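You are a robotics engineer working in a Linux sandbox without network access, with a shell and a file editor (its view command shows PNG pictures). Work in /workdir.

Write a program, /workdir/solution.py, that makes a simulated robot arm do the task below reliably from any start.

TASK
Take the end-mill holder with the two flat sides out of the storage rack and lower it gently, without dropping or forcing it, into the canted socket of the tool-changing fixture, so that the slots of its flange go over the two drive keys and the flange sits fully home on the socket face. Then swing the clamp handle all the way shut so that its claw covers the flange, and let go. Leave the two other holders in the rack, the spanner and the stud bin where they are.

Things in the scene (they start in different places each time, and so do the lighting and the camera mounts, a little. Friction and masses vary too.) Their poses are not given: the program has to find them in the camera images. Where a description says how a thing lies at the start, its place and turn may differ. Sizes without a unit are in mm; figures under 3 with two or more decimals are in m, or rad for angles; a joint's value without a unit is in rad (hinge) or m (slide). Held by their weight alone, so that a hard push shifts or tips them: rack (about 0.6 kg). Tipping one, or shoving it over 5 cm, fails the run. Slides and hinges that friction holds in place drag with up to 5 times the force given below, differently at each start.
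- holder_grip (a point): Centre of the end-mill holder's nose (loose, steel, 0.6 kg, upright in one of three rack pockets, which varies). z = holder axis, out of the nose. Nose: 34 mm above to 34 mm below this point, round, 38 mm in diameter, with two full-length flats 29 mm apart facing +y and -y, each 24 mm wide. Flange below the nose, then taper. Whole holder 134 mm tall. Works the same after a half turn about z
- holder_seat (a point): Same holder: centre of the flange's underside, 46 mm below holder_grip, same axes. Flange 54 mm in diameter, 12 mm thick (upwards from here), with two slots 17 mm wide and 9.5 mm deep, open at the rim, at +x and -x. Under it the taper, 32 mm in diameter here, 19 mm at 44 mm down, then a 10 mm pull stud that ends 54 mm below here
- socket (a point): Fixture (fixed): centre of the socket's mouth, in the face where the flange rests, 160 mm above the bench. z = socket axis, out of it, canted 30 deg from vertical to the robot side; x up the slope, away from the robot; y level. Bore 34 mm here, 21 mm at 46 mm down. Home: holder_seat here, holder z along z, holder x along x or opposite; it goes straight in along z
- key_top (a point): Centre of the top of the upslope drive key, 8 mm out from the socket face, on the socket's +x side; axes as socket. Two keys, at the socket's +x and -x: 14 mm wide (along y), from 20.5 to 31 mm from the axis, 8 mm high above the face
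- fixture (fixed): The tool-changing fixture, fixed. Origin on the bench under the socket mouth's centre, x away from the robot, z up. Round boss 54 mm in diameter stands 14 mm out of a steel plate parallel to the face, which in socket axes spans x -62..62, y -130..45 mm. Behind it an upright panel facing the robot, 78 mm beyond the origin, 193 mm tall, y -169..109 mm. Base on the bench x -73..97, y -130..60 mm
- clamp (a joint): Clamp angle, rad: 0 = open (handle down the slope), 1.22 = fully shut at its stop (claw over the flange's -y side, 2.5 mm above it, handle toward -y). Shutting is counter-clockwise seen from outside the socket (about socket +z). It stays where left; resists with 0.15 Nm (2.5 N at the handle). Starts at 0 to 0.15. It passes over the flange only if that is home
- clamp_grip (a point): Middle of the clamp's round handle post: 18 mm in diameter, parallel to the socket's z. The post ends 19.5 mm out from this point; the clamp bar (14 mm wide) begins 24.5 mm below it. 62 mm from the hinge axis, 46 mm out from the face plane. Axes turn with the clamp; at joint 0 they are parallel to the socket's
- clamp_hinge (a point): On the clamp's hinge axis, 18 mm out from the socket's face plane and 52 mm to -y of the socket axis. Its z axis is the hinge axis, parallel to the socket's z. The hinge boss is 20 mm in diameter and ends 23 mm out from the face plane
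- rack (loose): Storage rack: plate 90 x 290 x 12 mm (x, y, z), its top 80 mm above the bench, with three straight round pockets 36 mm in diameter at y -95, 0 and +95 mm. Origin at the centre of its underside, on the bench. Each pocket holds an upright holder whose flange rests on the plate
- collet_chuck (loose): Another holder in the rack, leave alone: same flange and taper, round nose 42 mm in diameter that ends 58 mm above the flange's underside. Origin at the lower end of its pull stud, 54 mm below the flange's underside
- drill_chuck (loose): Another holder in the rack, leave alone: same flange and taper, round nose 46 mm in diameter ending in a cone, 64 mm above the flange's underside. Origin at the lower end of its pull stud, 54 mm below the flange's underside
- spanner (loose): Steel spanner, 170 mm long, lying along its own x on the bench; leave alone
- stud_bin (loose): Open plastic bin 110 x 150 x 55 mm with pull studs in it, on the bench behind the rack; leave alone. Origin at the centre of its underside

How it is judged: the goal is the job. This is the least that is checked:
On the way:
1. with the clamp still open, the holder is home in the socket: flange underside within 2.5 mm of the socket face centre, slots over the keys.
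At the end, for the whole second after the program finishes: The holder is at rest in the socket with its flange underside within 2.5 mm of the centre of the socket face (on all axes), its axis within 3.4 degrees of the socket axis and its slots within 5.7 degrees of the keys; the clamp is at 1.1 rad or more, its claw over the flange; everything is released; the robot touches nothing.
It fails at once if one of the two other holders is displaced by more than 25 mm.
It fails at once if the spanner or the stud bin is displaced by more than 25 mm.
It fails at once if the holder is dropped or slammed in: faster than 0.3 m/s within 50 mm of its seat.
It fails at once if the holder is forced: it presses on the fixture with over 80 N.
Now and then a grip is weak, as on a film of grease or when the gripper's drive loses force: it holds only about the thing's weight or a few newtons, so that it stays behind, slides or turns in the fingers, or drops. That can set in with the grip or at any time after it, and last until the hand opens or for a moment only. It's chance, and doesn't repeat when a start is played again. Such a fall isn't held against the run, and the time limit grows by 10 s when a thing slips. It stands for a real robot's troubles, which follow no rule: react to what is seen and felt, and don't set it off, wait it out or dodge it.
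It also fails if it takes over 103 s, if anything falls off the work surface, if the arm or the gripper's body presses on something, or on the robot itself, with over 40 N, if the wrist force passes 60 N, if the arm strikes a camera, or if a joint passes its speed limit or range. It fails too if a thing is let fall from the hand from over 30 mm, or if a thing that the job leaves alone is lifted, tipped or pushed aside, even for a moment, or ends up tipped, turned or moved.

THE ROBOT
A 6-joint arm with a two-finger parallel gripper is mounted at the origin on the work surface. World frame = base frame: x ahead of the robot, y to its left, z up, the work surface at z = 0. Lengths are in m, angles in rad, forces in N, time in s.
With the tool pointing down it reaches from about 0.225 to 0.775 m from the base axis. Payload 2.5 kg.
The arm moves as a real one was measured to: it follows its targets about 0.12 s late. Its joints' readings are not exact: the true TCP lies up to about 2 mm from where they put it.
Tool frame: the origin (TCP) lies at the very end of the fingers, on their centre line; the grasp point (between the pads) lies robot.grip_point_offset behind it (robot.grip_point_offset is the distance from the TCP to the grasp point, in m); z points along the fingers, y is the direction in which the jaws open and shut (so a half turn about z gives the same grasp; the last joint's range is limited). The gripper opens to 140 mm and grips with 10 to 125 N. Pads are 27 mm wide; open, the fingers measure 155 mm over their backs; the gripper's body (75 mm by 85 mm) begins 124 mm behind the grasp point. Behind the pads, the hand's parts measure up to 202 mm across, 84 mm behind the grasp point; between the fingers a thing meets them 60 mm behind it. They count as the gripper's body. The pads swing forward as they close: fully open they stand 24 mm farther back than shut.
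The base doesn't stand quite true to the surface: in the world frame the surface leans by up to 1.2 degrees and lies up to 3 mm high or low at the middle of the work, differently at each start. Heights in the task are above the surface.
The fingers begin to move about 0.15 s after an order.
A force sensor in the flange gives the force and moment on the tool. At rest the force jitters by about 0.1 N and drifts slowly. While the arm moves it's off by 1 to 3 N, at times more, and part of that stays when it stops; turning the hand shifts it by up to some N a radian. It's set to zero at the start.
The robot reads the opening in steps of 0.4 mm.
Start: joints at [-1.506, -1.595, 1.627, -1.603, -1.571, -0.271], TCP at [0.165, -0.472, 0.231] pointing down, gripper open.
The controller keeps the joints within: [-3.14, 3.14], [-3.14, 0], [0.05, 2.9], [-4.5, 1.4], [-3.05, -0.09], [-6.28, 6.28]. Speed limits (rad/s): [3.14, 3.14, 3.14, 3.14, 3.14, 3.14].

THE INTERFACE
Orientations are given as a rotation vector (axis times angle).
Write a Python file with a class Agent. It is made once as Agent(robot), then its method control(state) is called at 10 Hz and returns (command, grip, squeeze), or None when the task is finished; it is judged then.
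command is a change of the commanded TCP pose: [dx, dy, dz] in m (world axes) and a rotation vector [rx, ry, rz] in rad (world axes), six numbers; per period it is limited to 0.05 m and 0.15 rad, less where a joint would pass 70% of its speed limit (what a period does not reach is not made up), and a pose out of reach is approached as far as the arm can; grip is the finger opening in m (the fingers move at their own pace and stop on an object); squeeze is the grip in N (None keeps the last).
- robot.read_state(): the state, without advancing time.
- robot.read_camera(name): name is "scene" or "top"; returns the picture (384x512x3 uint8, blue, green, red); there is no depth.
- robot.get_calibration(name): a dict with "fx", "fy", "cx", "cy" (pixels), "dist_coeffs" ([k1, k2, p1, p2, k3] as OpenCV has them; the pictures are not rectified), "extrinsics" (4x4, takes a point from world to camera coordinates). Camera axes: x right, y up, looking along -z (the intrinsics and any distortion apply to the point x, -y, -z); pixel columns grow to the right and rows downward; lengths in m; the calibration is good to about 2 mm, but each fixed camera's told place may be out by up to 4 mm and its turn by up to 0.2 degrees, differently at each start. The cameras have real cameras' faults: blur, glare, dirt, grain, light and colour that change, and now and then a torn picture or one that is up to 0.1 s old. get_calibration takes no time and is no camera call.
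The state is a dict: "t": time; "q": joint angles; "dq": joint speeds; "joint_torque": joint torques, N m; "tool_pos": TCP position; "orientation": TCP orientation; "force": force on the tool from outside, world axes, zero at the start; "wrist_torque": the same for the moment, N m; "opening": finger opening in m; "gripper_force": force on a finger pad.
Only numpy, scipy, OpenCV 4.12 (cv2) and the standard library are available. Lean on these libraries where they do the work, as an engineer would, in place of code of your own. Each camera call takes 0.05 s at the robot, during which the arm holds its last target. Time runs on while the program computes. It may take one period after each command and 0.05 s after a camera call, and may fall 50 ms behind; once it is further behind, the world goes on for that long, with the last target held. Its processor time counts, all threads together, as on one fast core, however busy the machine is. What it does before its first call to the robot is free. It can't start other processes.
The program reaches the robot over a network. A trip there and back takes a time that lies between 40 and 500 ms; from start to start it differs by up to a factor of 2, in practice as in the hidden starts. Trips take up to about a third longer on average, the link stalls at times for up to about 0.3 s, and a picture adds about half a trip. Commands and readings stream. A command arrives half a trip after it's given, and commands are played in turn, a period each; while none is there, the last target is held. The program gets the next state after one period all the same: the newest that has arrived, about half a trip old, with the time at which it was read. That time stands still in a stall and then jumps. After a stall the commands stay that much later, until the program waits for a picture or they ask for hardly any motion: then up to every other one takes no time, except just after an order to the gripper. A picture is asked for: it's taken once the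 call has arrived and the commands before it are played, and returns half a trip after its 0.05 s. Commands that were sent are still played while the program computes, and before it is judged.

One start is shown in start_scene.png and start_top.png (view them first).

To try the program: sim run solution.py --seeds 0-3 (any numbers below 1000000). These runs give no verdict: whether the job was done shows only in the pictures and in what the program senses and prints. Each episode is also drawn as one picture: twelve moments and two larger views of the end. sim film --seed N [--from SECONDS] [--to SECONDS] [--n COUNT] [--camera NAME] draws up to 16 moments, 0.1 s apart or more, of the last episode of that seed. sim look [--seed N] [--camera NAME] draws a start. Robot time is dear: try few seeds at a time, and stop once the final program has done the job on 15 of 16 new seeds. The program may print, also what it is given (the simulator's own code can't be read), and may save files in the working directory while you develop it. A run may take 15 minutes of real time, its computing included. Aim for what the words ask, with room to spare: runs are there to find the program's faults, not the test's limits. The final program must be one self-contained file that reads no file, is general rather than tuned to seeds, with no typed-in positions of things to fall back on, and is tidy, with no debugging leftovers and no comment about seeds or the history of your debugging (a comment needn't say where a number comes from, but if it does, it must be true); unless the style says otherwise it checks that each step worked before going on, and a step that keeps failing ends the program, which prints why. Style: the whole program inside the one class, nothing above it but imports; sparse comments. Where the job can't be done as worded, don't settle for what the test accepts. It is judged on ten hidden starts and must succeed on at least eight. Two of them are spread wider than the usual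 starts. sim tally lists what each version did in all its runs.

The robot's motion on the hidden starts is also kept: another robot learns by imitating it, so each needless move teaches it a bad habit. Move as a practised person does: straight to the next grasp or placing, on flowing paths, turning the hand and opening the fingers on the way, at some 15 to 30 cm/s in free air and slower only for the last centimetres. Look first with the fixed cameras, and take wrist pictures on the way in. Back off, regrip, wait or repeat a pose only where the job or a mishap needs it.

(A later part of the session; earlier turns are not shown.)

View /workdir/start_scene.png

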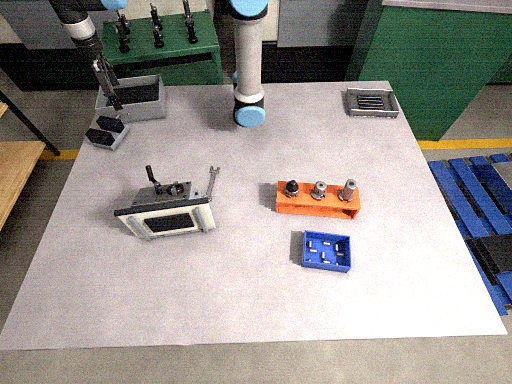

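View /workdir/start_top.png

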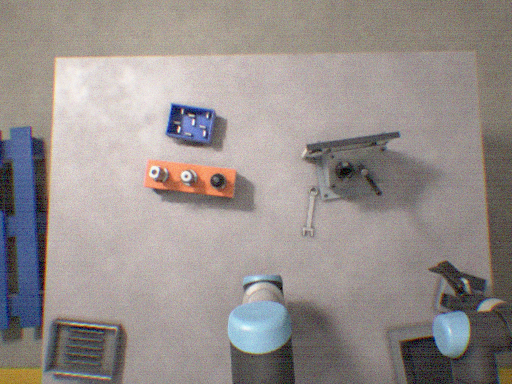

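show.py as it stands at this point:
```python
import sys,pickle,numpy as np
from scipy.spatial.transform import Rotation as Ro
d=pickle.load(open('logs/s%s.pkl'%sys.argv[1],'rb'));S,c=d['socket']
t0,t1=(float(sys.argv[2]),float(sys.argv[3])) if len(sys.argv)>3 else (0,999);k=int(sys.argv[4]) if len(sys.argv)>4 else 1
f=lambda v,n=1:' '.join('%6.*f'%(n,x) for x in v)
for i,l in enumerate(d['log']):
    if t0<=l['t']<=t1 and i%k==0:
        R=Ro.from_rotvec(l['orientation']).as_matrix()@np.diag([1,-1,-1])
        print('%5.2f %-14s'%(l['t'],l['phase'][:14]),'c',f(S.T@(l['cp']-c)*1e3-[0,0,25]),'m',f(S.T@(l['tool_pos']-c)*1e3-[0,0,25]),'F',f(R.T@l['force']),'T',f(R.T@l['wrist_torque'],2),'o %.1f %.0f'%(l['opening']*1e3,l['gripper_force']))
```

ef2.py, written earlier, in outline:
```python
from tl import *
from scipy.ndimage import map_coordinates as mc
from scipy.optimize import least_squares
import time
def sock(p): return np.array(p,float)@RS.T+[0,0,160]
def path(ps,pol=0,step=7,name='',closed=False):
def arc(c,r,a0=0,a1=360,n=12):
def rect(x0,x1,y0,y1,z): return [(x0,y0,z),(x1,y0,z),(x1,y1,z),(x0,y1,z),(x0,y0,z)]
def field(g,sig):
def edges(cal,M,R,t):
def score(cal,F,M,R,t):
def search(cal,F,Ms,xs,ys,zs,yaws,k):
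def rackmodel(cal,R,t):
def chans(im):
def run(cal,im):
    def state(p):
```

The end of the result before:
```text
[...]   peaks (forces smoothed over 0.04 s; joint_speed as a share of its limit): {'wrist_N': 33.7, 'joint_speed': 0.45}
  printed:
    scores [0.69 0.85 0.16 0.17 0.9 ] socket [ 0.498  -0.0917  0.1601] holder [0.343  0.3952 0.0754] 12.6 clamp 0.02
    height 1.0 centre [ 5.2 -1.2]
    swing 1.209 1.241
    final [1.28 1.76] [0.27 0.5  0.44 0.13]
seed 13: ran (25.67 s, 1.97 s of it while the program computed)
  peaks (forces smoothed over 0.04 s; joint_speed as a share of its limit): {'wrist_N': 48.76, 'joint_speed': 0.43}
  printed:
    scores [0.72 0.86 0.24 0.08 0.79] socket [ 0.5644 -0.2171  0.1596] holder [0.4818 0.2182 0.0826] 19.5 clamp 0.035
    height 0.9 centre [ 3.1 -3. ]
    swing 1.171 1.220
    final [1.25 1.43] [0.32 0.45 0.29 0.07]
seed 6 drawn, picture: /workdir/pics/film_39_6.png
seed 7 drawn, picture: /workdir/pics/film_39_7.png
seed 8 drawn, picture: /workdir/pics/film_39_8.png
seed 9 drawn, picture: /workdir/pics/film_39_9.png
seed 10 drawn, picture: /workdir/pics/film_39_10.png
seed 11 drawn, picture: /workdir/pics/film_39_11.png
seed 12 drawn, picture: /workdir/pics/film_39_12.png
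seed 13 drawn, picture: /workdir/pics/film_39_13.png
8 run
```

```bash
cd /workdir; python3 show.py 7 8.2 11; echo; python3 show.py 6 13 19 2; echo; python3 show.py 9 12.6 16; echo;  python3 show.py 11 13 21 3
```

```bash
cd /workdir; python3 show.py 13 13 24 2; echo; python3 show.py 8 14 27 3;python3 show.py 11 24 28 2
```

View /workdir/pics/film_39_7.png

```text
 8.26 grasp/wait     c    4.1  467.9  -90.9 m   10.8  467.9  -79.4 F   -1.5   -0.1    0.3 T  -0.02   0.05   0.02 o 56.0 0
 8.36 grasp/wait     c    4.1  467.9  -90.9 m    7.4  468.0  -85.1 F   -0.8    0.6   -0.5 T  -0.00   0.04   0.02 o 56.0 0
 8.44 grasp/wait     c    4.1  467.9  -90.9 m    5.9  467.9  -87.9 F   -1.6    0.9    0.4 T  -0.01   0.04   0.02 o 56.0 0
 8.54 grasp/wait     c    4.1  467.9  -90.9 m    4.5  468.0  -90.2 F   -1.7    0.3    0.3 T  -0.03   0.05   0.02 o 56.0 0
 8.62 grasp/wait     c    4.1  467.9  -90.9 m    4.2  467.9  -90.7 F   -1.5    0.3    0.5 T  -0.02   0.04   0.02 o 48.1 0
 8.73 carry/until    c    5.8  467.9  -88.0 m    4.4  468.1  -90.8 F   -1.1    0.9    5.9 T   0.20  -0.07   0.01 o 28.3 46
 8.85 carry/until    c    8.2  467.9  -83.8 m    4.4  468.0  -90.8 F   -1.5    1.0    2.6 T   0.22   0.09   0.01 o 28.3 45
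 8.94 carry/until    c   11.7  467.9  -77.9 m    4.4  468.0  -90.8 F   -1.6    0.9    2.5 T   0.22   0.10   0.01 o 28.3 45
 8.98 carry/until    c   15.1  467.9  -72.0 m    4.4  468.0  -90.8 F   -1.4    1.0    2.3 T   0.22   0.10   0.01 o 28.3 45
 9.11 carry/until    c   18.5  467.9  -66.0 m    4.4  468.0  -90.8 F   -1.6    1.1    2.5 T   0.23   0.10   0.02 o 28.3 45
 9.25 carry/until    c   21.9  467.9  -60.1 m    4.1  468.0  -90.3 F   -1.8    0.2   -6.8 T  -0.06   0.10   0.02 o 28.3 44
 9.36 carry/until    c   25.6  467.9  -53.8 m    5.6  467.9  -87.5 F   -1.9    0.1   -6.4 T  -0.02   0.06   0.01 o 28.3 44
 9.45 carry/until    c   30.7  467.9  -44.9 m    7.9  467.9  -83.5 F   -2.5    0.2   -5.9 T  -0.01   0.06   0.02 o 28.3 44
 9.54 carry/until    c   38.1  467.9  -32.2 m   10.9  467.9  -78.4 F   -1.7    1.0   -6.4 T  -0.00   0.06   0.03 o 28.3 44
 9.63 carry/until    c   47.6  467.9  -15.7 m   14.0  467.9  -73.1 F   -1.8    0.6   -5.5 T  -0.01   0.05   0.03 o 28.3 44
 9.76 carry/until    c   59.2  467.9    4.5 m   18.3  467.9  -65.7 F   -1.5    0.5   -6.1 T   0.00   0.05   0.02 o 28.3 44
 9.84 carry/until    c   72.7  467.9   27.8 m   21.2  467.9  -60.7 F   -1.4    0.5   -5.8 T  -0.01   0.05   0.01 o 28.3 44
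 9.94 carry/until    c   84.6  465.5   49.9 m   25.0  467.9  -53.9 F   -1.4    0.4   -6.0 T  -0.01   0.06   0.02 o 28.3 44
10.05 carry/until    c   92.5  456.3   68.6 m   30.8  467.9  -44.0 F   -1.6    0.6   -6.9 T  -0.01   0.06   0.03 o 28.3 44
10.14 carry/until    c   95.3  440.2   82.5 m   37.6  467.9  -32.4 F   -2.0    0.6   -7.2 T  -0.01   0.07   0.02 o 28.3 44
10.20 carry/until    c   92.9  416.9   91.5 m   42.8  467.9  -23.4 F   -2.0    0.1   -7.9 T  -0.03   0.06   0.02 o 28.3 44
10.36 carry/until    c   87.3  390.5   96.5 m   60.8  467.9    7.2 F   -2.4    0.6   -4.7 T   0.15   0.07   0.02 o 28.3 44
10.45 carry/until    c   81.5  364.2  101.3 m   72.8  467.3   27.7 F   -1.1    1.2   -3.0 T   0.08   0.06   0.03 o 27.6 44
10.53 brake          c   79.2  353.6  103.2 m   81.7  465.0   44.1 F   -1.6   -0.0    1.1 T   0.09   0.09   0.01 o 18.6 0
10.62 brake          c   78.3  349.4  104.0 m   90.3  457.0   63.3 F   -2.4    1.2    1.8 T   0.13   0.08   0.02 o 0.0 0
10.75 brake          c   77.9  347.7  104.3 m   94.2  437.4   81.1 F   -2.5    1.2    0.7 T   0.09   0.07   0.03 o 0.0 0
10.83 brake/wait     c   77.9  347.7  104.3 m   92.9  419.0   89.0 F   -1.7    1.9    2.2 T   0.07   0.06   0.02 o 0.0 0
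10.96 brake/wait     c   77.9  347.7  104.3 m   87.0  387.2   96.6 F   -1.2    1.4   -1.3 T  -0.02   0.10   0.03 o 0.0 0

13.18 lower          c   -1.5    0.0   22.3 m    0.6    0.2   41.2 F   -6.5   -0.3   -5.1 T  -0.04   2.23  -0.08 o 28.0 57
13.38 lower          c   -1.5   -0.0   18.4 m   -1.1    0.2   33.9 F   -7.0   -0.6   -4.9 T  -0.06   2.27  -0.09 o 28.0 57
13.56 lower          c   -1.5    0.0   15.3 m   -2.4    0.3   28.6 F   -6.5   -0.9   -4.8 T  -0.09   2.13  -0.06 o 28.0 57
13.78 lower          c    0.5    0.2   12.7 m   -2.1    0.2   23.3 F   -4.6   -0.3   -3.2 T  -0.06   1.38  -0.09 o 28.0 57
13.98 lower          c    1.2    0.2   10.5 m   -1.8    0.2   19.2 F   -3.4   -0.1   -3.6 T  -0.06   0.83  -0.08 o 28.0 57
14.11 lower          c    1.5    0.2    9.2 m   -1.6    0.2   17.2 F   -2.7   -0.1   -2.9 T  -0.04   0.55  -0.09 o 28.0 57
14.38 lower          c    1.5    0.3    9.1 m   -0.6    0.3   13.0 F   -4.8   -0.3   -3.9 T  -0.05   1.47  -0.08 o 28.0 57
14.57 lower          c    1.5    0.3    8.7 m    0.1    0.4   10.7 F   -6.3   -0.4   -4.1 T  -0.07   2.03  -0.10 o 28.0 57
14.59 lower          c    1.6    0.3    8.4 m    0.2    0.4   10.4 F   -6.2   -0.1   -4.1 T  -0.06   2.04  -0.10 o 28.0 57
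14.97 lower          c    1.8    0.3    7.0 m    0.5    0.5    8.4 F   -6.2   -0.1   -4.0 T  -0.07   2.13  -0.08 o 28.0 57
15.18 lower          c    2.4    0.3    6.0 m    0.6    0.6    8.0 F   -6.4   -0.4   -4.2 T  -0.07   2.09  -0.08 o 28.0 57
15.37 lower          c    2.6    0.3    5.7 m    0.6    0.6    7.7 F   -5.9   -0.3   -4.0 T  -0.06   2.12  -0.07 o 28.0 57
15.57 lower          c    2.9    0.3    4.7 m    0.8    0.6    6.4 F   -6.6   -0.2   -4.2 T  -0.06   2.17  -0.08 o 28.0 57
15.78 lower          c    3.2    0.3    3.7 m    1.3    0.6    5.3 F   -6.6    0.1   -5.0 T  -0.03   2.24  -0.09 o 28.0 57
15.96 lower          c    3.4    0.3    3.6 m    1.7    0.5    5.1 F   -7.4    0.1   -1.2 T   0.06   2.42  -0.08 o 28.0 57
16.16 wait/until     c    3.4    0.3    5.0 m    2.4    0.1    4.9 F   -9.7    1.1   10.3 T   0.36   2.97  -0.08 o 28.0 58
16.32 wait/until     c    3.4    0.3    5.0 m    2.9   -0.1    4.8 F  -14.7    3.9   24.5 T   1.55   4.70  -0.06 o 28.0 60
16.56 wait/until     c    3.4    0.3    5.0 m    3.1   -0.1    4.8 F  -16.7    4.7   26.4 T   1.85   5.51  -0.05 o 28.0 60
16.76 wait/until     c    3.4    0.3    5.0 m    2.9   -0.1    5.0 F   -8.5   -1.7    5.0 T  -0.34   2.76  -0.11 o 28.0 58
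16.93 wait/until     c    3.4    0.3    5.0 m    2.9   -0.0    5.0 F   -8.2   -1.9    4.3 T  -0.43   2.65  -0.11 o 28.0 58
17.05                c    3.4    0.3    5.0 m    2.8   -0.0    5.0 F   -8.2   -1.7    4.6 T  -0.43   2.65  -0.10 o 28.0 58

12.70 lower          c   -1.5   -0.0   12.8 m   -2.3    0.1   21.7 F   -3.5    2.0   -3.7 T  -0.02   1.95  -0.03 o 28.3 45
12.79 lower          c   -1.5    0.0   11.7 m   -2.3    0.2   19.8 F   -4.8    2.1   -4.0 T  -0.02   1.94  -0.02 o 28.3 45
12.90 lower          c   -1.5    0.0   10.6 m   -2.3    0.2   17.9 F   -3.9    1.8   -3.3 T  -0.01   1.95  -0.02 o 28.3 45
12.95 lower          c   -1.5   -0.0    9.7 m   -2.3    0.2   17.0 F   -4.0    2.1   -3.4 T  -0.01   1.96  -0.02 o 28.3 45
13.11 lower          c   -1.5   -0.0    9.1 m   -2.2    0.1   14.6 F   -3.5    1.5   -3.6 T  -0.25   1.81  -0.03 o 28.3 45
13.20 lower          c   -1.9   -1.0    9.1 m   -2.2    0.0   13.4 F   -3.7    0.6   -3.2 T  -0.42   1.71  -0.01 o 28.3 45
13.25 lower          c   -1.9   -2.0    9.1 m   -2.1   -0.0   12.9 F   -3.8    0.0   -3.7 T  -0.52   1.65  -0.01 o 28.3 45
13.41 lower          c   -1.9   -2.8    9.0 m   -2.1   -0.1   11.1 F   -3.5    0.2   -2.9 T  -0.77   1.48  -0.01 o 28.3 45
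13.51 lower          c   -1.9   -2.8   10.2 m   -1.9   -0.2   10.2 F   -3.6    1.0    2.3 T  -0.47   1.78  -0.04 o 28.3 46
13.59 wait/until     c   -1.9   -2.8   10.2 m   -2.0   -0.4    9.5 F   -3.5   -1.8   -3.3 T  -1.52   1.55   0.07 o 28.3 45
13.62 wait/until     c   -1.9   -2.8   10.2 m   -2.0   -0.5    9.3 F   -3.3   -1.5   -3.0 T  -1.43   1.53   0.06 o 28.3 45
13.76 wait/until     c   -1.9   -2.8   10.2 m   -2.2   -0.9    8.9 F   -2.3    1.6   -4.0 T  -0.28   1.14  -0.02 o 28.3 45
13.90 wait/until     c   -1.9   -2.8   10.2 m   -2.4   -1.9    8.7 F   -2.7    2.2   -4.2 T   0.08   1.36  -0.03 o 28.3 45
14.01 wait/until     c   -1.9   -2.8   10.2 m   -2.4   -2.5    9.1 F   -3.1    2.3   -4.3 T  -0.00   1.48  -0.03 o 28.3 45
14.11 wait/until     c   -1.9   -2.8   10.2 m   -2.5   -2.6    9.6 F   -3.3    2.3   -4.3 T  -0.02   1.62  -0.03 o 28.3 45
14.21 wait/until     c   -1.9   -2.8   10.2 m   -2.5   -2.6    9.8 F   -3.1    2.0   -4.6 T  -0.04   1.57  -0.03 o 28.3 45
14.30 wait/until     c   -1.9   -2.8   10.2 m   -2.5   -2.6    9.8 F   -3.2    2.2   -4.6 T  -0.03   1.56  -0.03 o 28.3 45
14.40 wait/until     c   -1.9   -2.8   10.2 m   -2.5   -2.6    9.8 F   -3.0    2.1   -4.6 T  -0.05   1.56  -0.03 o 28.3 45
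14.46 wait/until     c   -1.9   -2.8   10.2 m   -2.5   -2.6    9.8 F   -3.0    2.2   -4.5 T  -0.04   1.56  -0.03 o 28.3 45
14.57                c   -1.9   -2.8   10.2 m   -2.5   -2.6    9.8 F   -3.1    2.3   -4.7 T  -0.04   1.56  -0.03 o 28.3 45

13.25 lower          c   -1.5   -0.0   22.5 m    1.0    0.2   41.7 F   -2.8    0.7   -3.0 T   0.01   1.82  -0.00 o 28.3 44
13.59 lower          c   -1.5    0.0   17.0 m   -1.9    0.2   30.0 F   -3.0    0.4   -3.2 T   0.02   1.87  -0.01 o 28.3 44
13.89 lower          c   -1.5   -0.0   12.8 m   -2.1    0.2   22.5 F   -2.2    0.7   -4.0 T   0.02   1.85  -0.01 o 28.3 44
14.12 lower          c   -1.5   -0.0    9.7 m   -2.2    0.2   18.1 F   -2.0    0.6   -3.4 T   0.01   1.85  -0.01 o 28.3 44
14.47 lower          c   -1.5   -0.0    9.1 m   -2.2    0.2   12.8 F   -2.3    0.6   -3.3 T   0.02   1.84  -0.01 o 28.3 44
14.78 lower          c   -1.5   -0.0    7.8 m   -2.2    0.3    9.6 F   -1.8    0.5   -3.4 T   0.01   1.84  -0.01 o 28.3 44
15.08 lower          c   -0.8   -0.0    6.6 m   -2.2    0.2    8.6 F   -2.0    0.8   -3.0 T   0.02   1.83  -0.01 o 28.3 44
15.35 lower          c   -0.4    0.0    5.7 m   -2.1    0.2    7.7 F   -2.3    0.8   -3.3 T   0.01   1.84   0.00 o 28.3 44
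15.68 lower          c    0.5   -0.0    4.3 m   -1.6    0.2    6.3 F   -1.8    0.8   -3.8 T   0.01   1.84  -0.01 o 28.3 44
15.96 lower          c    0.7   -0.0    3.9 m   -1.3    0.2    5.8 F   -2.0    0.5   -3.4 T   0.02   1.85  -0.01 o 28.3 44
16.27 lower          c    1.2   -0.0    3.1 m   -0.5    0.3    4.2 F   -2.2    0.5   -3.8 T   0.01   1.85  -0.00 o 28.3 44
16.59 lower          c    1.6    0.0    2.4 m    0.1    0.2    3.4 F   -3.0    0.5   -3.8 T   0.01   2.06  -0.00 o 28.3 44
16.87 lower          c    2.0   -0.0    1.6 m    0.2    0.2    2.6 F   -5.0    0.8   -2.6 T   0.01   2.74  -0.00 o 28.3 44
17.16 lower          c    2.0   -0.0    0.9 m    0.3    0.2    1.9 F   -6.6    0.1   -2.1 T   0.07   3.34  -0.01 o 28.3 44
17.44 lower          c    2.0   -0.0    0.1 m    0.4    0.2    1.1 F   -8.7    0.6   -1.6 T   0.15   4.02  -0.00 o 28.3 44
17.72 lower          c    2.0   -0.0   -0.6 m    0.4    0.2    0.4 F   -8.7    0.8   -2.0 T   0.21   4.23  -0.00 o 28.3 44
18.08 lower          c    2.0   -0.0   -1.6 m    0.3    0.2   -0.6 F   -9.3    1.0   -1.5 T   0.28   4.48  -0.00 o 28.3 44
18.38 lower          c    2.0   -0.0   -2.2 m    0.3    0.2   -1.2 F  -12.3    3.3    6.2 T   1.07   5.37   0.04 o 28.3 45
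18.54 releas/wait    c    2.0   -0.0   -1.3 m    0.3    0.1   -1.3 F  -17.8    8.1   22.7 T   2.74   7.15   0.09 o 28.3 46
18.96 releas/wait    c    2.0   -0.0   -1.3 m    0.8   -0.1   -1.4 F  -20.2   11.5   32.4 T   3.70   7.65   0.18 o 28.3 45
19.27 shut_c/glide   c    2.0   -0.0    7.2 m    2.0    0.0   -1.2 F    0.5    0.6   -0.0 T   0.01   0.97  -0.00 o 45.9 0
19.59 shut_c/glide   c    1.3   -1.0   51.0 m    2.0    0.0   -1.3 F    0.5    0.6    0.0 T   0.01   0.96  -0.01 o 45.9 0
19.82 shut_c/glide   c  -24.9  -36.5   78.8 m    1.9    0.1    4.2 F   -0.0   -0.0   -0.9 T   0.01   0.97  -0.01 o 45.9 0
20.18 shut_c/glide   c  -53.7  -75.5   59.3 m    0.0   -3.1   52.2 F    0.5    0.4    1.4 T   0.09   0.91  -0.01 o 45.9 0
20.46 shut_c/glide   c  -55.4  -77.8   21.7 m  -21.7  -32.5   77.3 F    0.8    1.4    0.8 T   0.24   0.91  -0.00 o 45.9 0
20.79 shut_c/glide   c  -55.4  -77.8    9.0 m  -51.7  -73.3   60.1 F   -0.3    1.0    1.1 T   0.31   1.00   0.00 o 45.9 0
```

```text
13.09 lower          c    0.6   -3.0   15.5 m   -1.6   -0.2   24.3 F    1.1   -4.0   -3.3 T  -0.81   0.47   0.07 o 28.3 44
13.28 lower          c    1.1   -3.0   12.8 m   -1.1   -0.6   20.3 F    1.1   -3.8   -3.2 T  -0.74   0.48   0.06 o 28.3 44
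13.48 lower          c    1.4   -3.0   10.6 m   -0.4   -2.0   16.4 F   -2.6   -1.5   -4.9 T   0.02   1.69   0.04 o 28.3 44
13.51 lower          c    1.7   -3.0    9.2 m   -0.3   -2.2   16.0 F   -2.5   -2.0   -4.8 T  -0.01   1.70   0.05 o 28.3 44
13.88 lower          c    1.8   -3.0    9.0 m    0.4   -2.8   11.5 F   -2.7   -1.5   -5.1 T  -0.01   1.74   0.04 o 28.3 44
14.09 lower          c    1.8   -3.0    8.0 m    0.7   -2.9    9.9 F   -3.3   -1.6   -4.8 T  -0.01   1.81   0.05 o 28.3 44
14.28 lower          c    2.3   -3.0    6.7 m    0.9   -2.8    8.7 F   -2.7   -1.8   -5.2 T  -0.01   1.83   0.05 o 28.3 44
14.49 lower          c    2.7   -3.0    6.0 m    1.0   -2.9    8.0 F   -2.9   -1.3   -5.7 T  -0.01   1.82   0.05 o 28.3 44
14.66 lower          c    3.1   -3.0    4.8 m    1.2   -2.8    6.8 F   -3.1   -1.6   -6.2 T  -0.02   1.81   0.04 o 28.3 44
14.89 lower          c    3.5   -3.0    3.9 m    1.8   -2.9    5.8 F   -3.3   -1.6   -5.5 T  -0.01   1.84   0.05 o 28.3 44
15.10 lower          c    3.7   -3.0    3.3 m    2.2   -2.8    4.7 F   -3.3   -1.7   -4.9 T  -0.00   1.84   0.04 o 28.3 44
15.30 lower          c    3.8   -3.0    2.7 m    2.6   -2.9    3.7 F   -2.8   -0.9   -5.3 T  -0.00   1.83   0.03 o 28.3 44
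15.50 lower          c    4.0   -3.0    2.1 m    2.9   -2.8    3.0 F   -2.9   -1.2   -5.2 T  -0.01   1.84   0.04 o 28.3 44
15.69 lower          c    4.1   -3.0    1.5 m    3.0   -2.9    2.5 F   -2.9   -1.6   -5.4 T  -0.01   1.84   0.04 o 28.3 44
15.89 lower          c    4.1   -3.0    0.9 m    3.2   -2.9    1.9 F   -2.9   -1.3   -5.4 T  -0.01   1.84   0.04 o 28.3 44
16.07 lower          c    4.1   -3.0    0.3 m    3.3   -2.9    1.3 F   -3.1   -1.7   -5.4 T  -0.01   1.83   0.05 o 28.3 44
16.28 lower          c    4.1   -3.0    0.9 m    3.6   -3.0    0.9 F   -4.6   -1.2    1.6 T   0.13   2.18   0.04 o 28.3 45
16.48 releas/wait    c    4.1   -3.0    0.9 m    3.9   -3.1    0.8 F   -8.6    1.2   15.2 T   0.86   3.59   0.03 o 28.3 46
16.69 releas/wait    c    4.1   -3.0    0.9 m    3.9   -3.2    0.8 F   -7.3    0.3   11.1 T   0.55   3.32   0.05 o 28.3 46
16.87 shut_c/glide   c    4.1   -3.0    3.1 m    4.0   -3.0    0.9 F   -0.1   -1.1   -0.7 T   0.00   0.92   0.04 o 38.0 0
17.08 shut_c/glide   c    4.1   -3.0   19.7 m    4.1   -3.0    0.9 F    0.0   -1.6   -0.9 T  -0.01   0.92   0.05 o 45.9 0
17.28 shut_c/glide   c    3.4   -3.8   52.7 m    4.0   -3.0    1.5 F   -0.3   -1.6   -0.8 T  -0.01   0.92   0.05 o 45.9 0
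17.48 shut_c/glide   c  -10.2  -21.4   77.1 m    3.9   -3.0   10.0 F   -0.1   -1.5   -1.3 T  -0.01   0.93   0.04 o 45.9 0
17.65 shut_c/glide   c  -36.2  -54.8   78.2 m    3.9   -3.2   30.5 F   -0.4   -1.2   -1.2 T   0.01   0.92   0.04 o 45.9 0
17.88 shut_c/glide   c  -52.8  -76.2   58.9 m   -2.3  -11.9   66.8 F    0.1   -1.6   -0.1 T   0.11   0.86   0.04 o 45.9 0
18.06 shut_c/glide   c  -54.4  -78.2   31.3 m  -20.3  -35.1   78.3 F    1.2   -1.8    0.7 T   0.16   0.90   0.04 o 45.9 0
18.29 shut_c/glide   c  -54.4  -78.2   14.6 m  -46.0  -68.2   68.6 F   -0.6   -1.4   -0.2 T   0.24   0.95   0.04 o 45.9 0
18.48 shut_c/glide   c  -54.4  -78.2    9.0 m  -53.1  -77.1   51.1 F   -0.5   -2.1   -0.7 T   0.31   0.92   0.07 o 45.9 0
18.69 shut_c/wait    c  -54.4  -78.2    9.0 m  -54.4  -78.3   25.8 F    0.3   -2.2   -2.2 T   0.35   0.86   0.06 o 45.9 0
18.90 shut_c/wait    c  -54.4  -78.2    9.0 m  -54.5  -78.2   12.2 F    0.3   -2.1   -0.6 T   0.35   0.87   0.06 o 45.9 0
19.09 shut_c/wait    c  -54.4  -78.2    9.0 m  -54.4  -78.2    9.2 F   -0.3   -2.3   -0.8 T   0.36   0.86   0.07 o 41.8 0
19.28 shut_c/swing   c  -52.5  -82.5    9.0 m  -54.7  -77.8    9.0 F   -3.4    5.8    8.8 T   3.03   1.82   0.08 o 17.2 18
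19.49 shut_c/swing   c  -47.2  -91.2    9.0 m  -54.7  -77.8    9.0 F   -3.0    5.9    8.9 T   3.02   1.83   0.08 o 17.2 18
19.68 shut_c/swing   c  -39.9  -99.6    9.0 m  -54.5  -78.4    8.9 F   -3.9    9.5   12.0 T   4.05   2.10  -0.03 o 17.2 18
19.90 shut_c/swing   c  -31.2 -106.6    9.0 m  -51.3  -84.7    8.9 F   -2.9   10.4   11.0 T   4.51   1.69   0.03 o 17.2 18
20.10 shut_c/swing   c  -21.4 -111.9    9.0 m  -45.3  -93.3    8.8 F   -0.6   11.4   11.9 T   5.10   0.60   0.12 o 17.2 18
20.29 shut_c/swing   c  -10.8 -115.4    9.0 m  -37.8 -100.7    8.8 F    4.4   13.1   11.6 T   5.62  -0.84   0.16 o 17.2 18
20.45 shut_c/swing   c   -2.7 -116.7    9.0 m  -30.7 -105.8    8.8 F    7.3   11.5   11.0 T   5.49  -1.90   0.12 o 17.2 18
20.66 shut_c/swing   c    0.7 -117.0    9.0 m  -20.4 -110.8    8.7 F   11.6   11.3   11.4 T   5.45  -3.54   0.10 o 17.2 18
20.90 shut_c/swing   c    2.2 -117.0    9.0 m   -8.1 -113.9    8.6 F   17.6   10.8   14.1 T   5.32  -5.59   0.04 o 17.2 18
21.07 shut_c/swing   c    3.0 -117.0    9.0 m   -2.5 -114.5    8.6 F   20.7   10.0   15.8 T   5.24  -6.67   0.01 o 17.2 19
21.27 shut_c/swing   c   -0.0 -116.9    9.0 m    0.1 -114.6    8.6 F   23.0   15.4   21.7 T   6.98  -7.55  -0.11 o 17.2 19
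21.49 shut_c/releas  c   -0.0 -116.9    9.0 m    0.4 -114.6    8.4 F   23.6   23.5   26.5 T   9.55  -7.97  -0.25 o 17.2 20
21.51 shut_c/releas  c   -0.0 -116.9    9.0 m    0.4 -114.7    8.4 F   24.8   24.0   27.6 T   9.69  -8.22  -0.27 o 17.2 20
21.89 shut_c/releas  c   -0.0 -116.9    9.0 m   -0.1 -115.4    8.7 F   -3.2   -3.4   -0.2 T   0.93   0.41   0.09 o 21.3 0
22.07 shut_c/glide   c   -0.0 -116.9   17.0 m   -0.0 -116.9    9.0 F   -0.7   -2.8   -0.8 T   0.95   0.03   0.08 o 36.2 0
22.28 shut_c/glide   c   -0.0 -116.9   41.0 m   -0.0 -116.9    9.0 F   -0.5   -3.0   -0.9 T   0.95   0.03   0.08 o 36.2 0
22.49 shut_c/glide   c   -0.0 -116.9   67.7 m   -0.1 -116.9    9.3 F   -0.7   -2.7   -0.8 T   0.95   0.03   0.08 o 36.2 0
22.68 shut_c/glide   c   -0.0 -116.9   83.7 m   -0.2 -116.9   16.4 F   -0.6   -2.3   -3.1 T   0.95   0.00   0.07 o 36.2 0
22.88 shut_c/glide   c   -0.0 -116.9   89.0 m   -0.1 -117.0   37.0 F   -1.3   -3.4   -1.5 T   0.95   0.02   0.08 o 36.2 0

14.16 lower          c   -0.5    0.9   18.7 m   -0.7    0.2   34.1 F    3.3    0.0   -4.9 T   0.08   0.86  -0.05 o 28.3 45
14.48 lower          c    2.5    1.8   14.1 m   -0.6    0.5   25.5 F    9.9    2.6   -3.2 T   0.81  -1.42  -0.07 o 28.3 45
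14.75 lower          c    4.2    2.0   10.6 m    0.1    0.9   20.0 F    9.4    1.0   -3.5 T   0.40  -1.27  -0.05 o 28.3 45
15.07 lower          c    4.3    1.6    9.1 m    1.9    1.9   14.2 F    3.1   -0.3   -5.3 T  -0.05   1.12  -0.04 o 28.3 45
15.37 lower          c    4.3    1.6    8.5 m    3.3    2.2   10.5 F    0.9    0.4   -6.0 T  -0.01   1.90  -0.05 o 28.3 45
15.67 lower          c    4.9    1.6    6.6 m    3.4    1.8    8.6 F    1.1    0.2   -6.1 T  -0.02   1.91  -0.06 o 28.3 45
15.96 lower          c    5.2    1.6    6.1 m    3.5    1.8    8.1 F    1.3    0.2   -6.0 T  -0.02   1.91  -0.05 o 28.3 45
16.27 lower          c    5.7    1.6    4.6 m    3.9    1.8    6.2 F    1.0   -0.2   -5.8 T  -0.02   1.91  -0.04 o 28.3 45
16.52 lower          c    6.1    1.6    3.9 m    4.3    1.8    5.7 F    0.8    0.1   -5.6 T  -0.02   1.91  -0.04 o 28.3 45
16.84 lower          c    6.2    1.6    3.2 m    4.7    1.8    4.4 F    0.9    0.1   -5.8 T  -0.02   1.91  -0.05 o 28.3 45
17.18 lower          c    6.5    1.6    2.3 m    5.2    1.8    3.3 F    1.0    0.5   -5.5 T  -0.02   1.91  -0.05 o 28.3 45
17.44 lower          c    6.6    1.6    1.7 m    5.4    1.8    2.7 F    1.1    0.2   -6.0 T  -0.03   1.91  -0.05 o 28.3 45
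17.77 lower          c    6.6    1.6    0.8 m    5.6    1.8    1.8 F    0.7    0.5   -5.9 T  -0.02   1.90  -0.05 o 28.3 45
18.07 lower          c    6.6    1.6    1.3 m    6.0    1.6    1.3 F    0.2    1.3    0.3 T   0.15   2.22  -0.06 o 28.3 46
18.37 releas/wait    c    6.6    1.6    1.3 m    6.3    1.6    1.1 F   -4.0    5.4   14.6 T   1.51   3.79  -0.08 o 28.3 47
18.66 releas/wait    c    6.6    1.6    1.3 m    6.2    1.5    1.3 F   -0.6    1.1    2.4 T   0.21   2.57  -0.02 o 28.3 46
18.95 shut_c/glide   c    6.6    1.6    9.7 m    6.6    1.6    1.3 F    3.8    0.4   -1.2 T  -0.01   0.95  -0.05 o 45.9 0
19.27 shut_c/glide   c    6.0    0.8   53.1 m    6.6    1.6    1.3 F    3.9    0.4   -1.4 T  -0.01   0.95  -0.05 o 45.9 0
19.57 shut_c/glide   c  -20.5  -33.9   80.2 m    6.4    1.7   10.3 F    4.0    0.6   -2.6 T  -0.01   0.95  -0.05 o 45.9 0
19.88 shut_c/glide   c  -50.0  -72.4   58.9 m    5.2   -0.5   51.6 F    4.6    1.0   -0.9 T   0.06   0.89  -0.05 o 45.9 0
20.17 shut_c/glide   c  -51.5  -74.5   21.6 m  -18.6  -32.1   78.7 F    4.5    0.3   -0.9 T   0.17   0.91  -0.05 o 45.9 0
20.48 shut_c/glide   c  -51.5  -74.5    9.0 m  -48.6  -71.1   57.7 F    4.1    0.0    0.2 T   0.29   0.98  -0.04 o 45.9 0
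20.77 shut_c/wait    c  -51.5  -74.5    9.0 m  -51.6  -74.5   23.6 F    4.9   -0.5   -1.3 T   0.36   0.88  -0.05 o 45.9 0
21.08 shut_c/wait    c  -51.5  -74.5    9.0 m  -51.5  -74.5   11.7 F    5.2   -0.4   -1.0 T   0.36   0.88  -0.05 o 45.9 0
21.37 shut_c/wait    c  -51.5  -74.5    9.0 m  -51.6  -74.4    9.0 F    1.1    3.4    1.1 T   1.46   1.73  -0.04 o 19.4 1
21.62 shut_c/swing   c  -47.3  -82.7    9.0 m  -51.7  -74.4    9.0 F    3.4    2.0    2.3 T   1.26   1.32  -0.00 o 17.2 17
21.98 shut_c/swing   c  -36.7  -95.7    9.0 m  -51.7  -74.5    9.0 F    3.5    3.2    3.1 T   1.59   1.38  -0.02 o 17.2 18
22.27 shut_c/swing   c  -23.1 -105.3    9.0 m  -48.4  -80.8    9.1 F    4.5    4.8    3.4 T   2.01   1.07  -0.01 o 17.2 18
22.58 shut_c/swing   c   -7.4 -111.0    9.0 m  -37.8  -93.7    8.9 F   10.4    4.7    3.2 T   2.83  -0.59   0.08 o 17.2 18
22.89 shut_c/swing   c    2.1 -112.3    9.0 m  -23.9 -103.4    8.9 F   15.3    3.9    5.0 T   3.16  -2.59   0.08 o 17.2 18
23.13 shut_c/swing   c    4.7 -112.4    9.0 m  -11.4 -108.1    8.8 F   20.4    1.8    7.7 T   3.15  -4.46   0.05 o 17.2 18
23.48 shut_c/swing   c    5.5 -112.4    9.0 m    1.5 -109.9    8.7 F   26.9    0.9   10.4 T   3.06  -6.59   0.01 o 17.2 18
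23.79 shut_c/releas  c    2.7 -112.3    9.0 m    3.2 -110.1    8.5 F   32.4   15.3   21.2 T   7.60  -8.50  -0.34 o 17.2 19
24.09 shut_c/releas  c    2.7 -112.3    9.0 m    3.2 -110.2    8.5 F   31.4   15.3   20.7 T   7.65  -8.43  -0.27 o 17.2 19
24.38 shut_c/glide   c    2.7 -112.3   11.0 m    2.8 -112.2    9.0 F    5.9   -4.2   -1.4 T   0.95   0.03   0.00 o 35.8 0
24.68 shut_c/glide   c    2.7 -112.3   41.0 m    2.7 -112.3    9.0 F    5.8   -4.8   -1.5 T   0.95   0.03   0.00 o 36.2 0
24.99 shut_c/glide   c    2.7 -112.3   77.0 m    2.6 -112.2   11.1 F    6.5   -5.6   -1.9 T   0.96   0.02  -0.00 o 36.2 0
25.28 shut_c/glide   c    2.7 -112.3   89.0 m    2.6 -112.3   37.0 F    5.9   -5.7   -1.6 T   0.95   0.02  -0.00 o 36.2 0
24.19 shut_c/swing   c    2.4 -114.0    9.0 m   -0.1 -115.1    9.4 F   -2.6    9.0    6.9 T   3.46   1.87  -0.19 o 17.2 18
24.38 shut_c/swing   c    2.6 -114.0    9.0 m    0.1 -115.1    9.4 F   -2.7    9.1    6.8 T   3.47   1.88  -0.18 o 17.2 18
24.57 shut_c/swing   c    3.3 -114.0    9.0 m    0.9 -115.1    9.4 F   -3.4    9.2    6.5 T   3.45   1.96  -0.19 o 17.2 18
24.79 shut_c/swing   c    3.8 -113.9    9.0 m    1.4 -115.2    9.4 F   -3.4    9.3    6.6 T   3.43   2.00  -0.18 o 17.2 18
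24.98 shut_c/swing   c    4.1 -113.9    9.0 m    1.6 -115.1    9.4 F   -3.5    9.5    6.3 T   3.44   2.01  -0.18 o 17.2 18
25.19 shut_c/swing   c    4.7 -113.9    9.0 m    2.3 -115.1    9.4 F   -4.1    9.3    6.7 T   3.60   1.88  -0.15 o 17.2 18
25.37 shut_c/swing   c    5.2 -113.9    9.0 m    2.8 -115.1    9.4 F   -3.9    9.8    6.5 T   3.59   1.94  -0.16 o 17.2 18
25.57 shut_c/swing   c    5.4 -113.8    9.0 m    3.0 -115.2    9.4 F   -3.9    9.4    6.7 T   3.59   1.96  -0.16 o 17.2 18
25.77 shut_c/swing   c    6.0 -113.8    9.0 m    3.6 -115.1    9.4 F   -3.5    8.9    6.9 T   3.58   2.01  -0.17 o 17.2 18
25.97 shut_c/swing   c    3.7 -113.9    9.0 m    3.8 -115.1    9.3 F   -2.0   12.0    9.4 T   4.67   1.42  -0.13 o 17.2 18
26.16 shut_c/releas  c    3.7 -113.9    9.0 m    3.8 -115.0    9.3 F   -1.3   14.1   10.9 T   5.21   1.13  -0.12 o 17.2 18
26.37 shut_c/releas  c    3.7 -113.9    9.0 m    4.0 -115.0    9.3 F    0.2   17.6   13.1 T   6.21   0.64  -0.12 o 17.2 19
26.57 shut_c/releas  c    3.7 -113.9    9.0 m    3.5 -115.0    9.4 F   -2.9    7.5    6.0 T   2.95   1.67   0.09 o 17.2 18
26.79 shut_c/glide   c    3.7 -113.9   11.0 m    3.7 -114.0    9.0 F    2.3    0.3    0.5 T   0.97  -0.05  -0.01 o 35.8 0
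26.98 shut_c/glide   c    3.7 -113.9   27.0 m    3.7 -113.9    9.0 F    2.5    0.6    0.4 T   0.97  -0.05  -0.01 o 36.2 0
27.18 shut_c/glide   c    3.7 -113.9   55.7 m    3.7 -113.9    9.0 F    2.5    0.6    0.5 T   0.97  -0.05  -0.01 o 36.2 0
27.38 shut_c/glide   c    3.7 -113.9   77.0 m    3.6 -113.8   11.1 F    2.4    0.5   -0.0 T   0.97  -0.06  -0.01 o 36.2 0
27.59 shut_c/glide   c    3.7 -113.9   87.7 m    3.6 -113.9   26.4 F    0.8    0.4   -0.6 T   0.98  -0.06  -0.02 o 36.2 0
27.73                c    3.7 -113.9   89.0 m    3.7 -114.0   45.2 F    2.3    1.1    0.6 T   0.97  -0.05  -0.01 o 36.2 0
```

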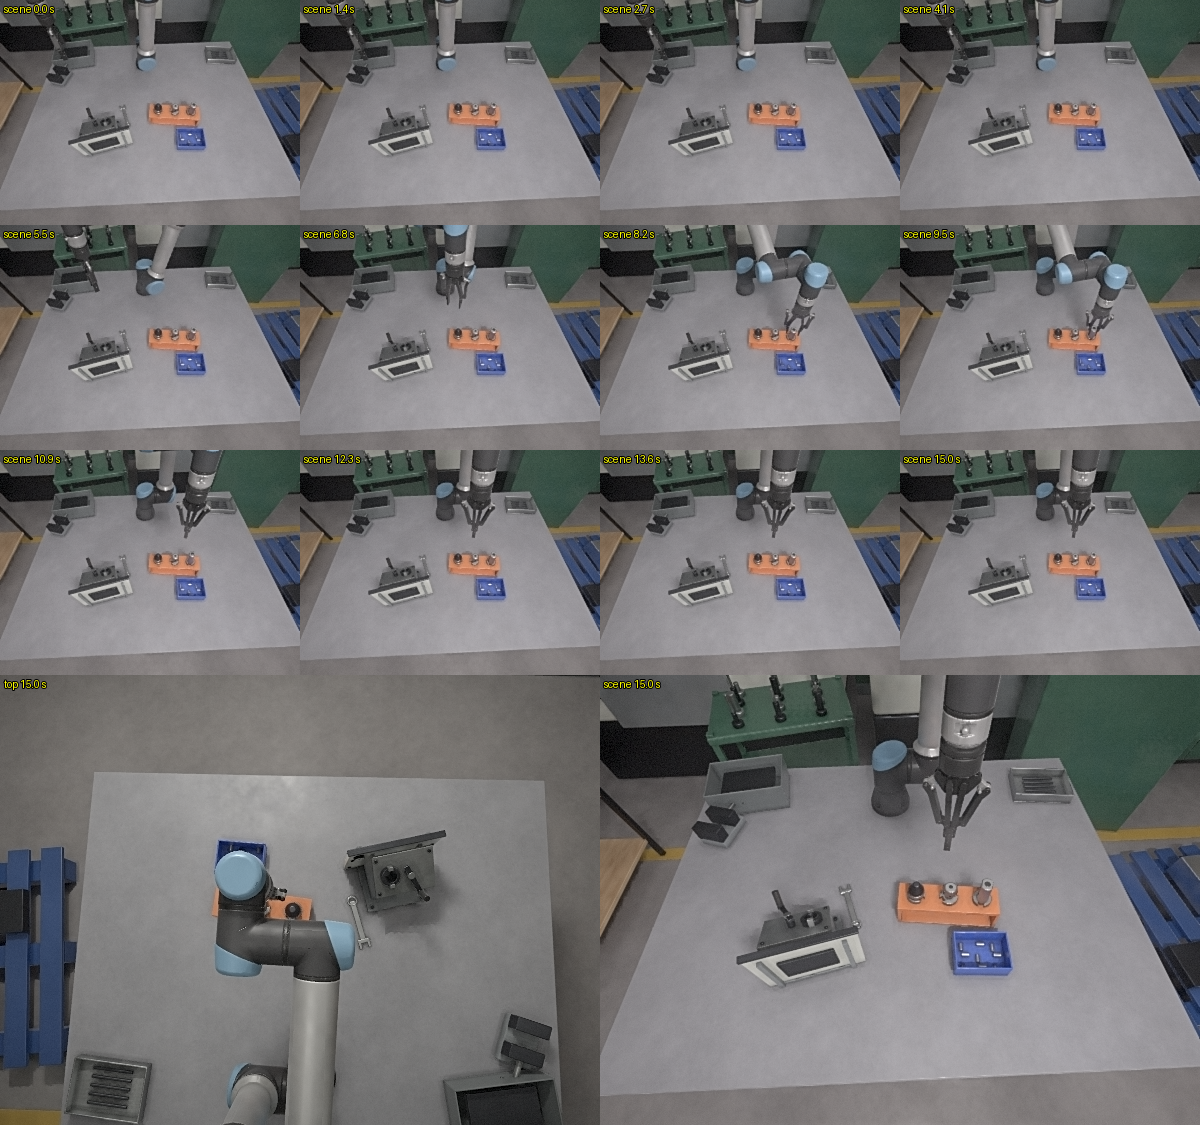

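```bash
cd /workdir; python3 show.py 6 8.3 12.8 | cut -c1-20,48-; cat > avg2.py <<'E'
from ef2 import *
o=pickle.load(open('st.pkl','rb'))
D=[load(i) for i in range(24)]
def view(n,z,marks,s=5):
    A,B=np.meshgrid(np.arange(55,-75,-1/s),np.arange(70,-70,-1/s));M=sock(np.stack([B,A,0*A+z],-1));acc=0
    for i in o:
        cal,im,_=D[i];po,cs=o[i];R,t=po[0];uv=np.float32(proj(cs[n],M@R.T*1e-3+t))
        a=cv2.remap(im[n].mean(2),uv[...,0],uv[...,1],cv2.INTER_CUBIC);acc=acc+(a-a.mean())/a.std()
    a=cv2.cvtColor(cv2.normalize(acc,None,0,255,32).astype(np.uint8),8)
    for m in marks:
        m=np.array(m);cv2.polylines(a,[np.int32(np.c_[55-m[:,1],70-m[:,0]]*s)],False,(0,255,0))
    return a
V=[[view(n,-14,[rect(-62,62,-130,45,0),arc((0,0,0),27,n=40),arc((50,34,0),5),arc((-50,34,0),5)]),view(n,0,[arc((0,0,0),27,n=40),arc((0,0,0),17,n=40)]),view(n,8,[rect(20.5,31,-7,7,0),rect(-31,-20.5,-7,7,0)]),view(n,23,[arc((0,-52,0),10,n=30)])] for n in('top','scene')]
cv2.imwrite('pics/a.png',cv2.resize(np.vstack([np.hstack(v) for v in V]),None,fx=.75,fy=.75,interpolation=3))
E
python3 avg2.py
```

View /workdir/pics/a.png

```text
 8.32 grasp/wait    125.1  347.7  -14.7 F   -5.1    0.8    0.2 T   0.01   0.14  -0.16 o 56.0 0
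 8.42 grasp/wait    125.6  347.7  -15.7 F   -4.9    0.9    0.2 T   0.01   0.14  -0.16 o 53.7 0
 8.57 carry/until   125.4  347.6  -15.8 F   -5.0    0.7    3.1 T   0.05   0.13  -0.16 o 28.7 45
 8.68 carry/until   125.4  347.7  -15.8 F   -5.1    0.7    3.2 T   0.10   0.14  -0.15 o 28.7 45
 8.77 carry/until   125.5  347.7  -15.8 F   -5.1    0.8    3.0 T   0.11   0.15  -0.15 o 28.7 45
 8.88 carry/until   125.4  347.7  -15.8 F   -5.1    0.9    3.1 T   0.10   0.15  -0.15 o 28.7 45
 8.95 carry/until   125.5  347.7  -15.8 F   -4.9    0.9    3.1 T   0.11   0.15  -0.16 o 28.7 45
 9.07 carry/until   125.7  347.7  -15.2 F   -5.1    0.5   -7.3 T   0.04   0.21  -0.15 o 28.7 44
 9.18 carry/until   124.3  347.7  -12.4 F   -5.5    0.1   -7.2 T   0.01   0.13  -0.16 o 28.7 44
 9.27 carry/until   122.1  347.8   -8.7 F   -5.4   -0.3   -7.6 T  -0.01   0.14  -0.15 o 28.7 44
 9.36 carry/until   119.2  347.7   -3.7 F   -4.5    0.3   -7.4 T   0.15   0.03  -0.15 o 28.0 56
 9.47 carry/until   115.2  347.7    3.1 F   -5.3    1.1   -7.1 T   0.02   0.14  -0.16 o 28.0 56
 9.55 carry/until   112.6  347.7    7.6 F   -4.8    0.9   -6.6 T  -0.00   0.14  -0.14 o 28.0 56
 9.68 carry/until   108.0  347.8   15.5 F   -5.2    0.8   -7.2 T   0.01   0.13  -0.17 o 28.0 56
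 9.78 carry/until   104.2  347.8   22.3 F   -5.0    0.7   -7.1 T   0.00   0.12  -0.15 o 28.0 56
 9.87 carry/until   -99.9  347.8   29.7 F   -5.2    1.4   -8.2 T   0.04   0.14  -0.16 o 28.0 56
 9.98 carry/until   -91.5  347.7   44.0 F   -5.0    0.8   -8.4 T   0.00   0.11  -0.15 o 28.0 56
10.07 carry/until   -82.9  347.7   58.7 F   -4.9    1.2   -6.7 T   0.02   0.12  -0.16 o 28.0 56
10.13 carry/until   -76.5  347.7   69.7 F   -4.7    0.4   -7.0 T   0.01   0.15  -0.15 o 28.0 56
10.28 carry/until   -57.4  347.1  102.0 F   -5.2    1.2   -6.5 T   0.10   0.11  -0.17 o 28.0 56
10.38 carry/until   -44.9  343.3  122.9 F   -5.6    1.7   -7.0 T   0.21   0.07  -0.16 o 28.0 56
10.48 carry/until   -34.6  333.6  139.7 F   -4.2    2.1   -5.5 T   0.13   0.16  -0.14 o 28.0 56
10.48 carry/until   -34.6  333.6  139.7 F   -4.2    2.1   -5.5 T   0.13   0.16  -0.14 o 28.0 56
10.68 carry/until   -22.6  295.8  156.3 F   -5.3    0.7   -7.2 T   0.19   0.29  -0.18 o 28.0 56
10.78 carry/until   -20.0  272.0  158.4 F   -5.7   -0.2   -7.1 T   0.09   0.50  -0.15 o 28.0 56
10.88 carry/until   -17.7  244.3  159.6 F   -5.5    1.0   -6.3 T   0.17   0.70  -0.16 o 28.0 56
10.95 carry/until   -16.3  226.8  160.1 F   -6.7    0.8   -5.5 T   0.13   0.89  -0.15 o 28.0 56
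11.01 carry/until   -15.1  211.1  160.6 F   -6.0    1.5   -5.6 T   0.11   1.05  -0.16 o 28.0 56
11.18 carry/until   -11.3  163.7  161.9 F   -5.0   -1.0   -6.8 T   0.07   1.42  -0.10 o 28.0 56
11.28 carry/until    -9.2  136.6  162.7 F   -7.3   -0.2   -4.7 T   0.06   1.65  -0.11 o 28.0 56
11.36 carry/until    -7.6  116.2  163.4 F   -7.3    0.2   -5.2 T   0.03   1.87  -0.11 o 28.0 56
11.47 carry/until    -5.2   84.6  164.3 F   -6.6   -0.1   -3.9 T  -0.00   2.04  -0.10 o 28.0 57
11.57 carry/until    -3.3   60.9  164.6 F   -7.1   -0.9   -4.2 T  -0.11   2.15  -0.09 o 28.0 57
11.67 carry/until    -1.5   37.6  161.8 F   -5.9   -1.8   -3.6 T  -0.23   2.21  -0.08 o 28.0 57
11.78 carry/until     0.1   16.6  151.2 F   -6.4   -1.6   -3.4 T  -0.28   2.25  -0.09 o 28.0 57
11.87 carry/until     0.7    7.0  138.5 F   -6.4   -1.9   -4.3 T  -0.33   2.27  -0.10 o 28.0 57
11.97 lower           1.0    1.4  118.6 F   -7.4   -1.9   -4.3 T  -0.23   2.27  -0.10 o 28.0 57
12.08 lower           1.0    0.2   99.8 F   -7.2   -0.5   -4.3 T  -0.10   2.28  -0.09 o 28.0 57
12.17 lower           1.0    0.1   87.4 F   -6.4   -0.3   -5.0 T  -0.08   2.28  -0.08 o 28.0 57
12.22 lower           1.0    0.2   79.8 F   -6.5   -0.3   -4.8 T  -0.08   2.25  -0.08 o 28.0 57
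12.38 lower           1.0    0.2   64.2 F   -6.7   -0.7   -4.5 T  -0.07   2.28  -0.08 o 28.0 57
12.47 lower           0.9    0.3   59.0 F   -7.0   -0.2   -5.5 T  -0.05   2.28  -0.08 o 28.0 57
12.57 lower           0.9    0.3   57.5 F   -6.4   -0.7   -4.6 T  -0.08   2.24  -0.07 o 28.0 57
12.68 lower           1.0    0.3   57.3 F   -6.4   -0.6   -4.5 T  -0.06   2.25  -0.07 o 28.0 57
12.78 lower           1.0    0.2   57.0 F   -6.6   -1.0   -4.5 T  -0.05   2.28  -0.06 o 28.0 57
```

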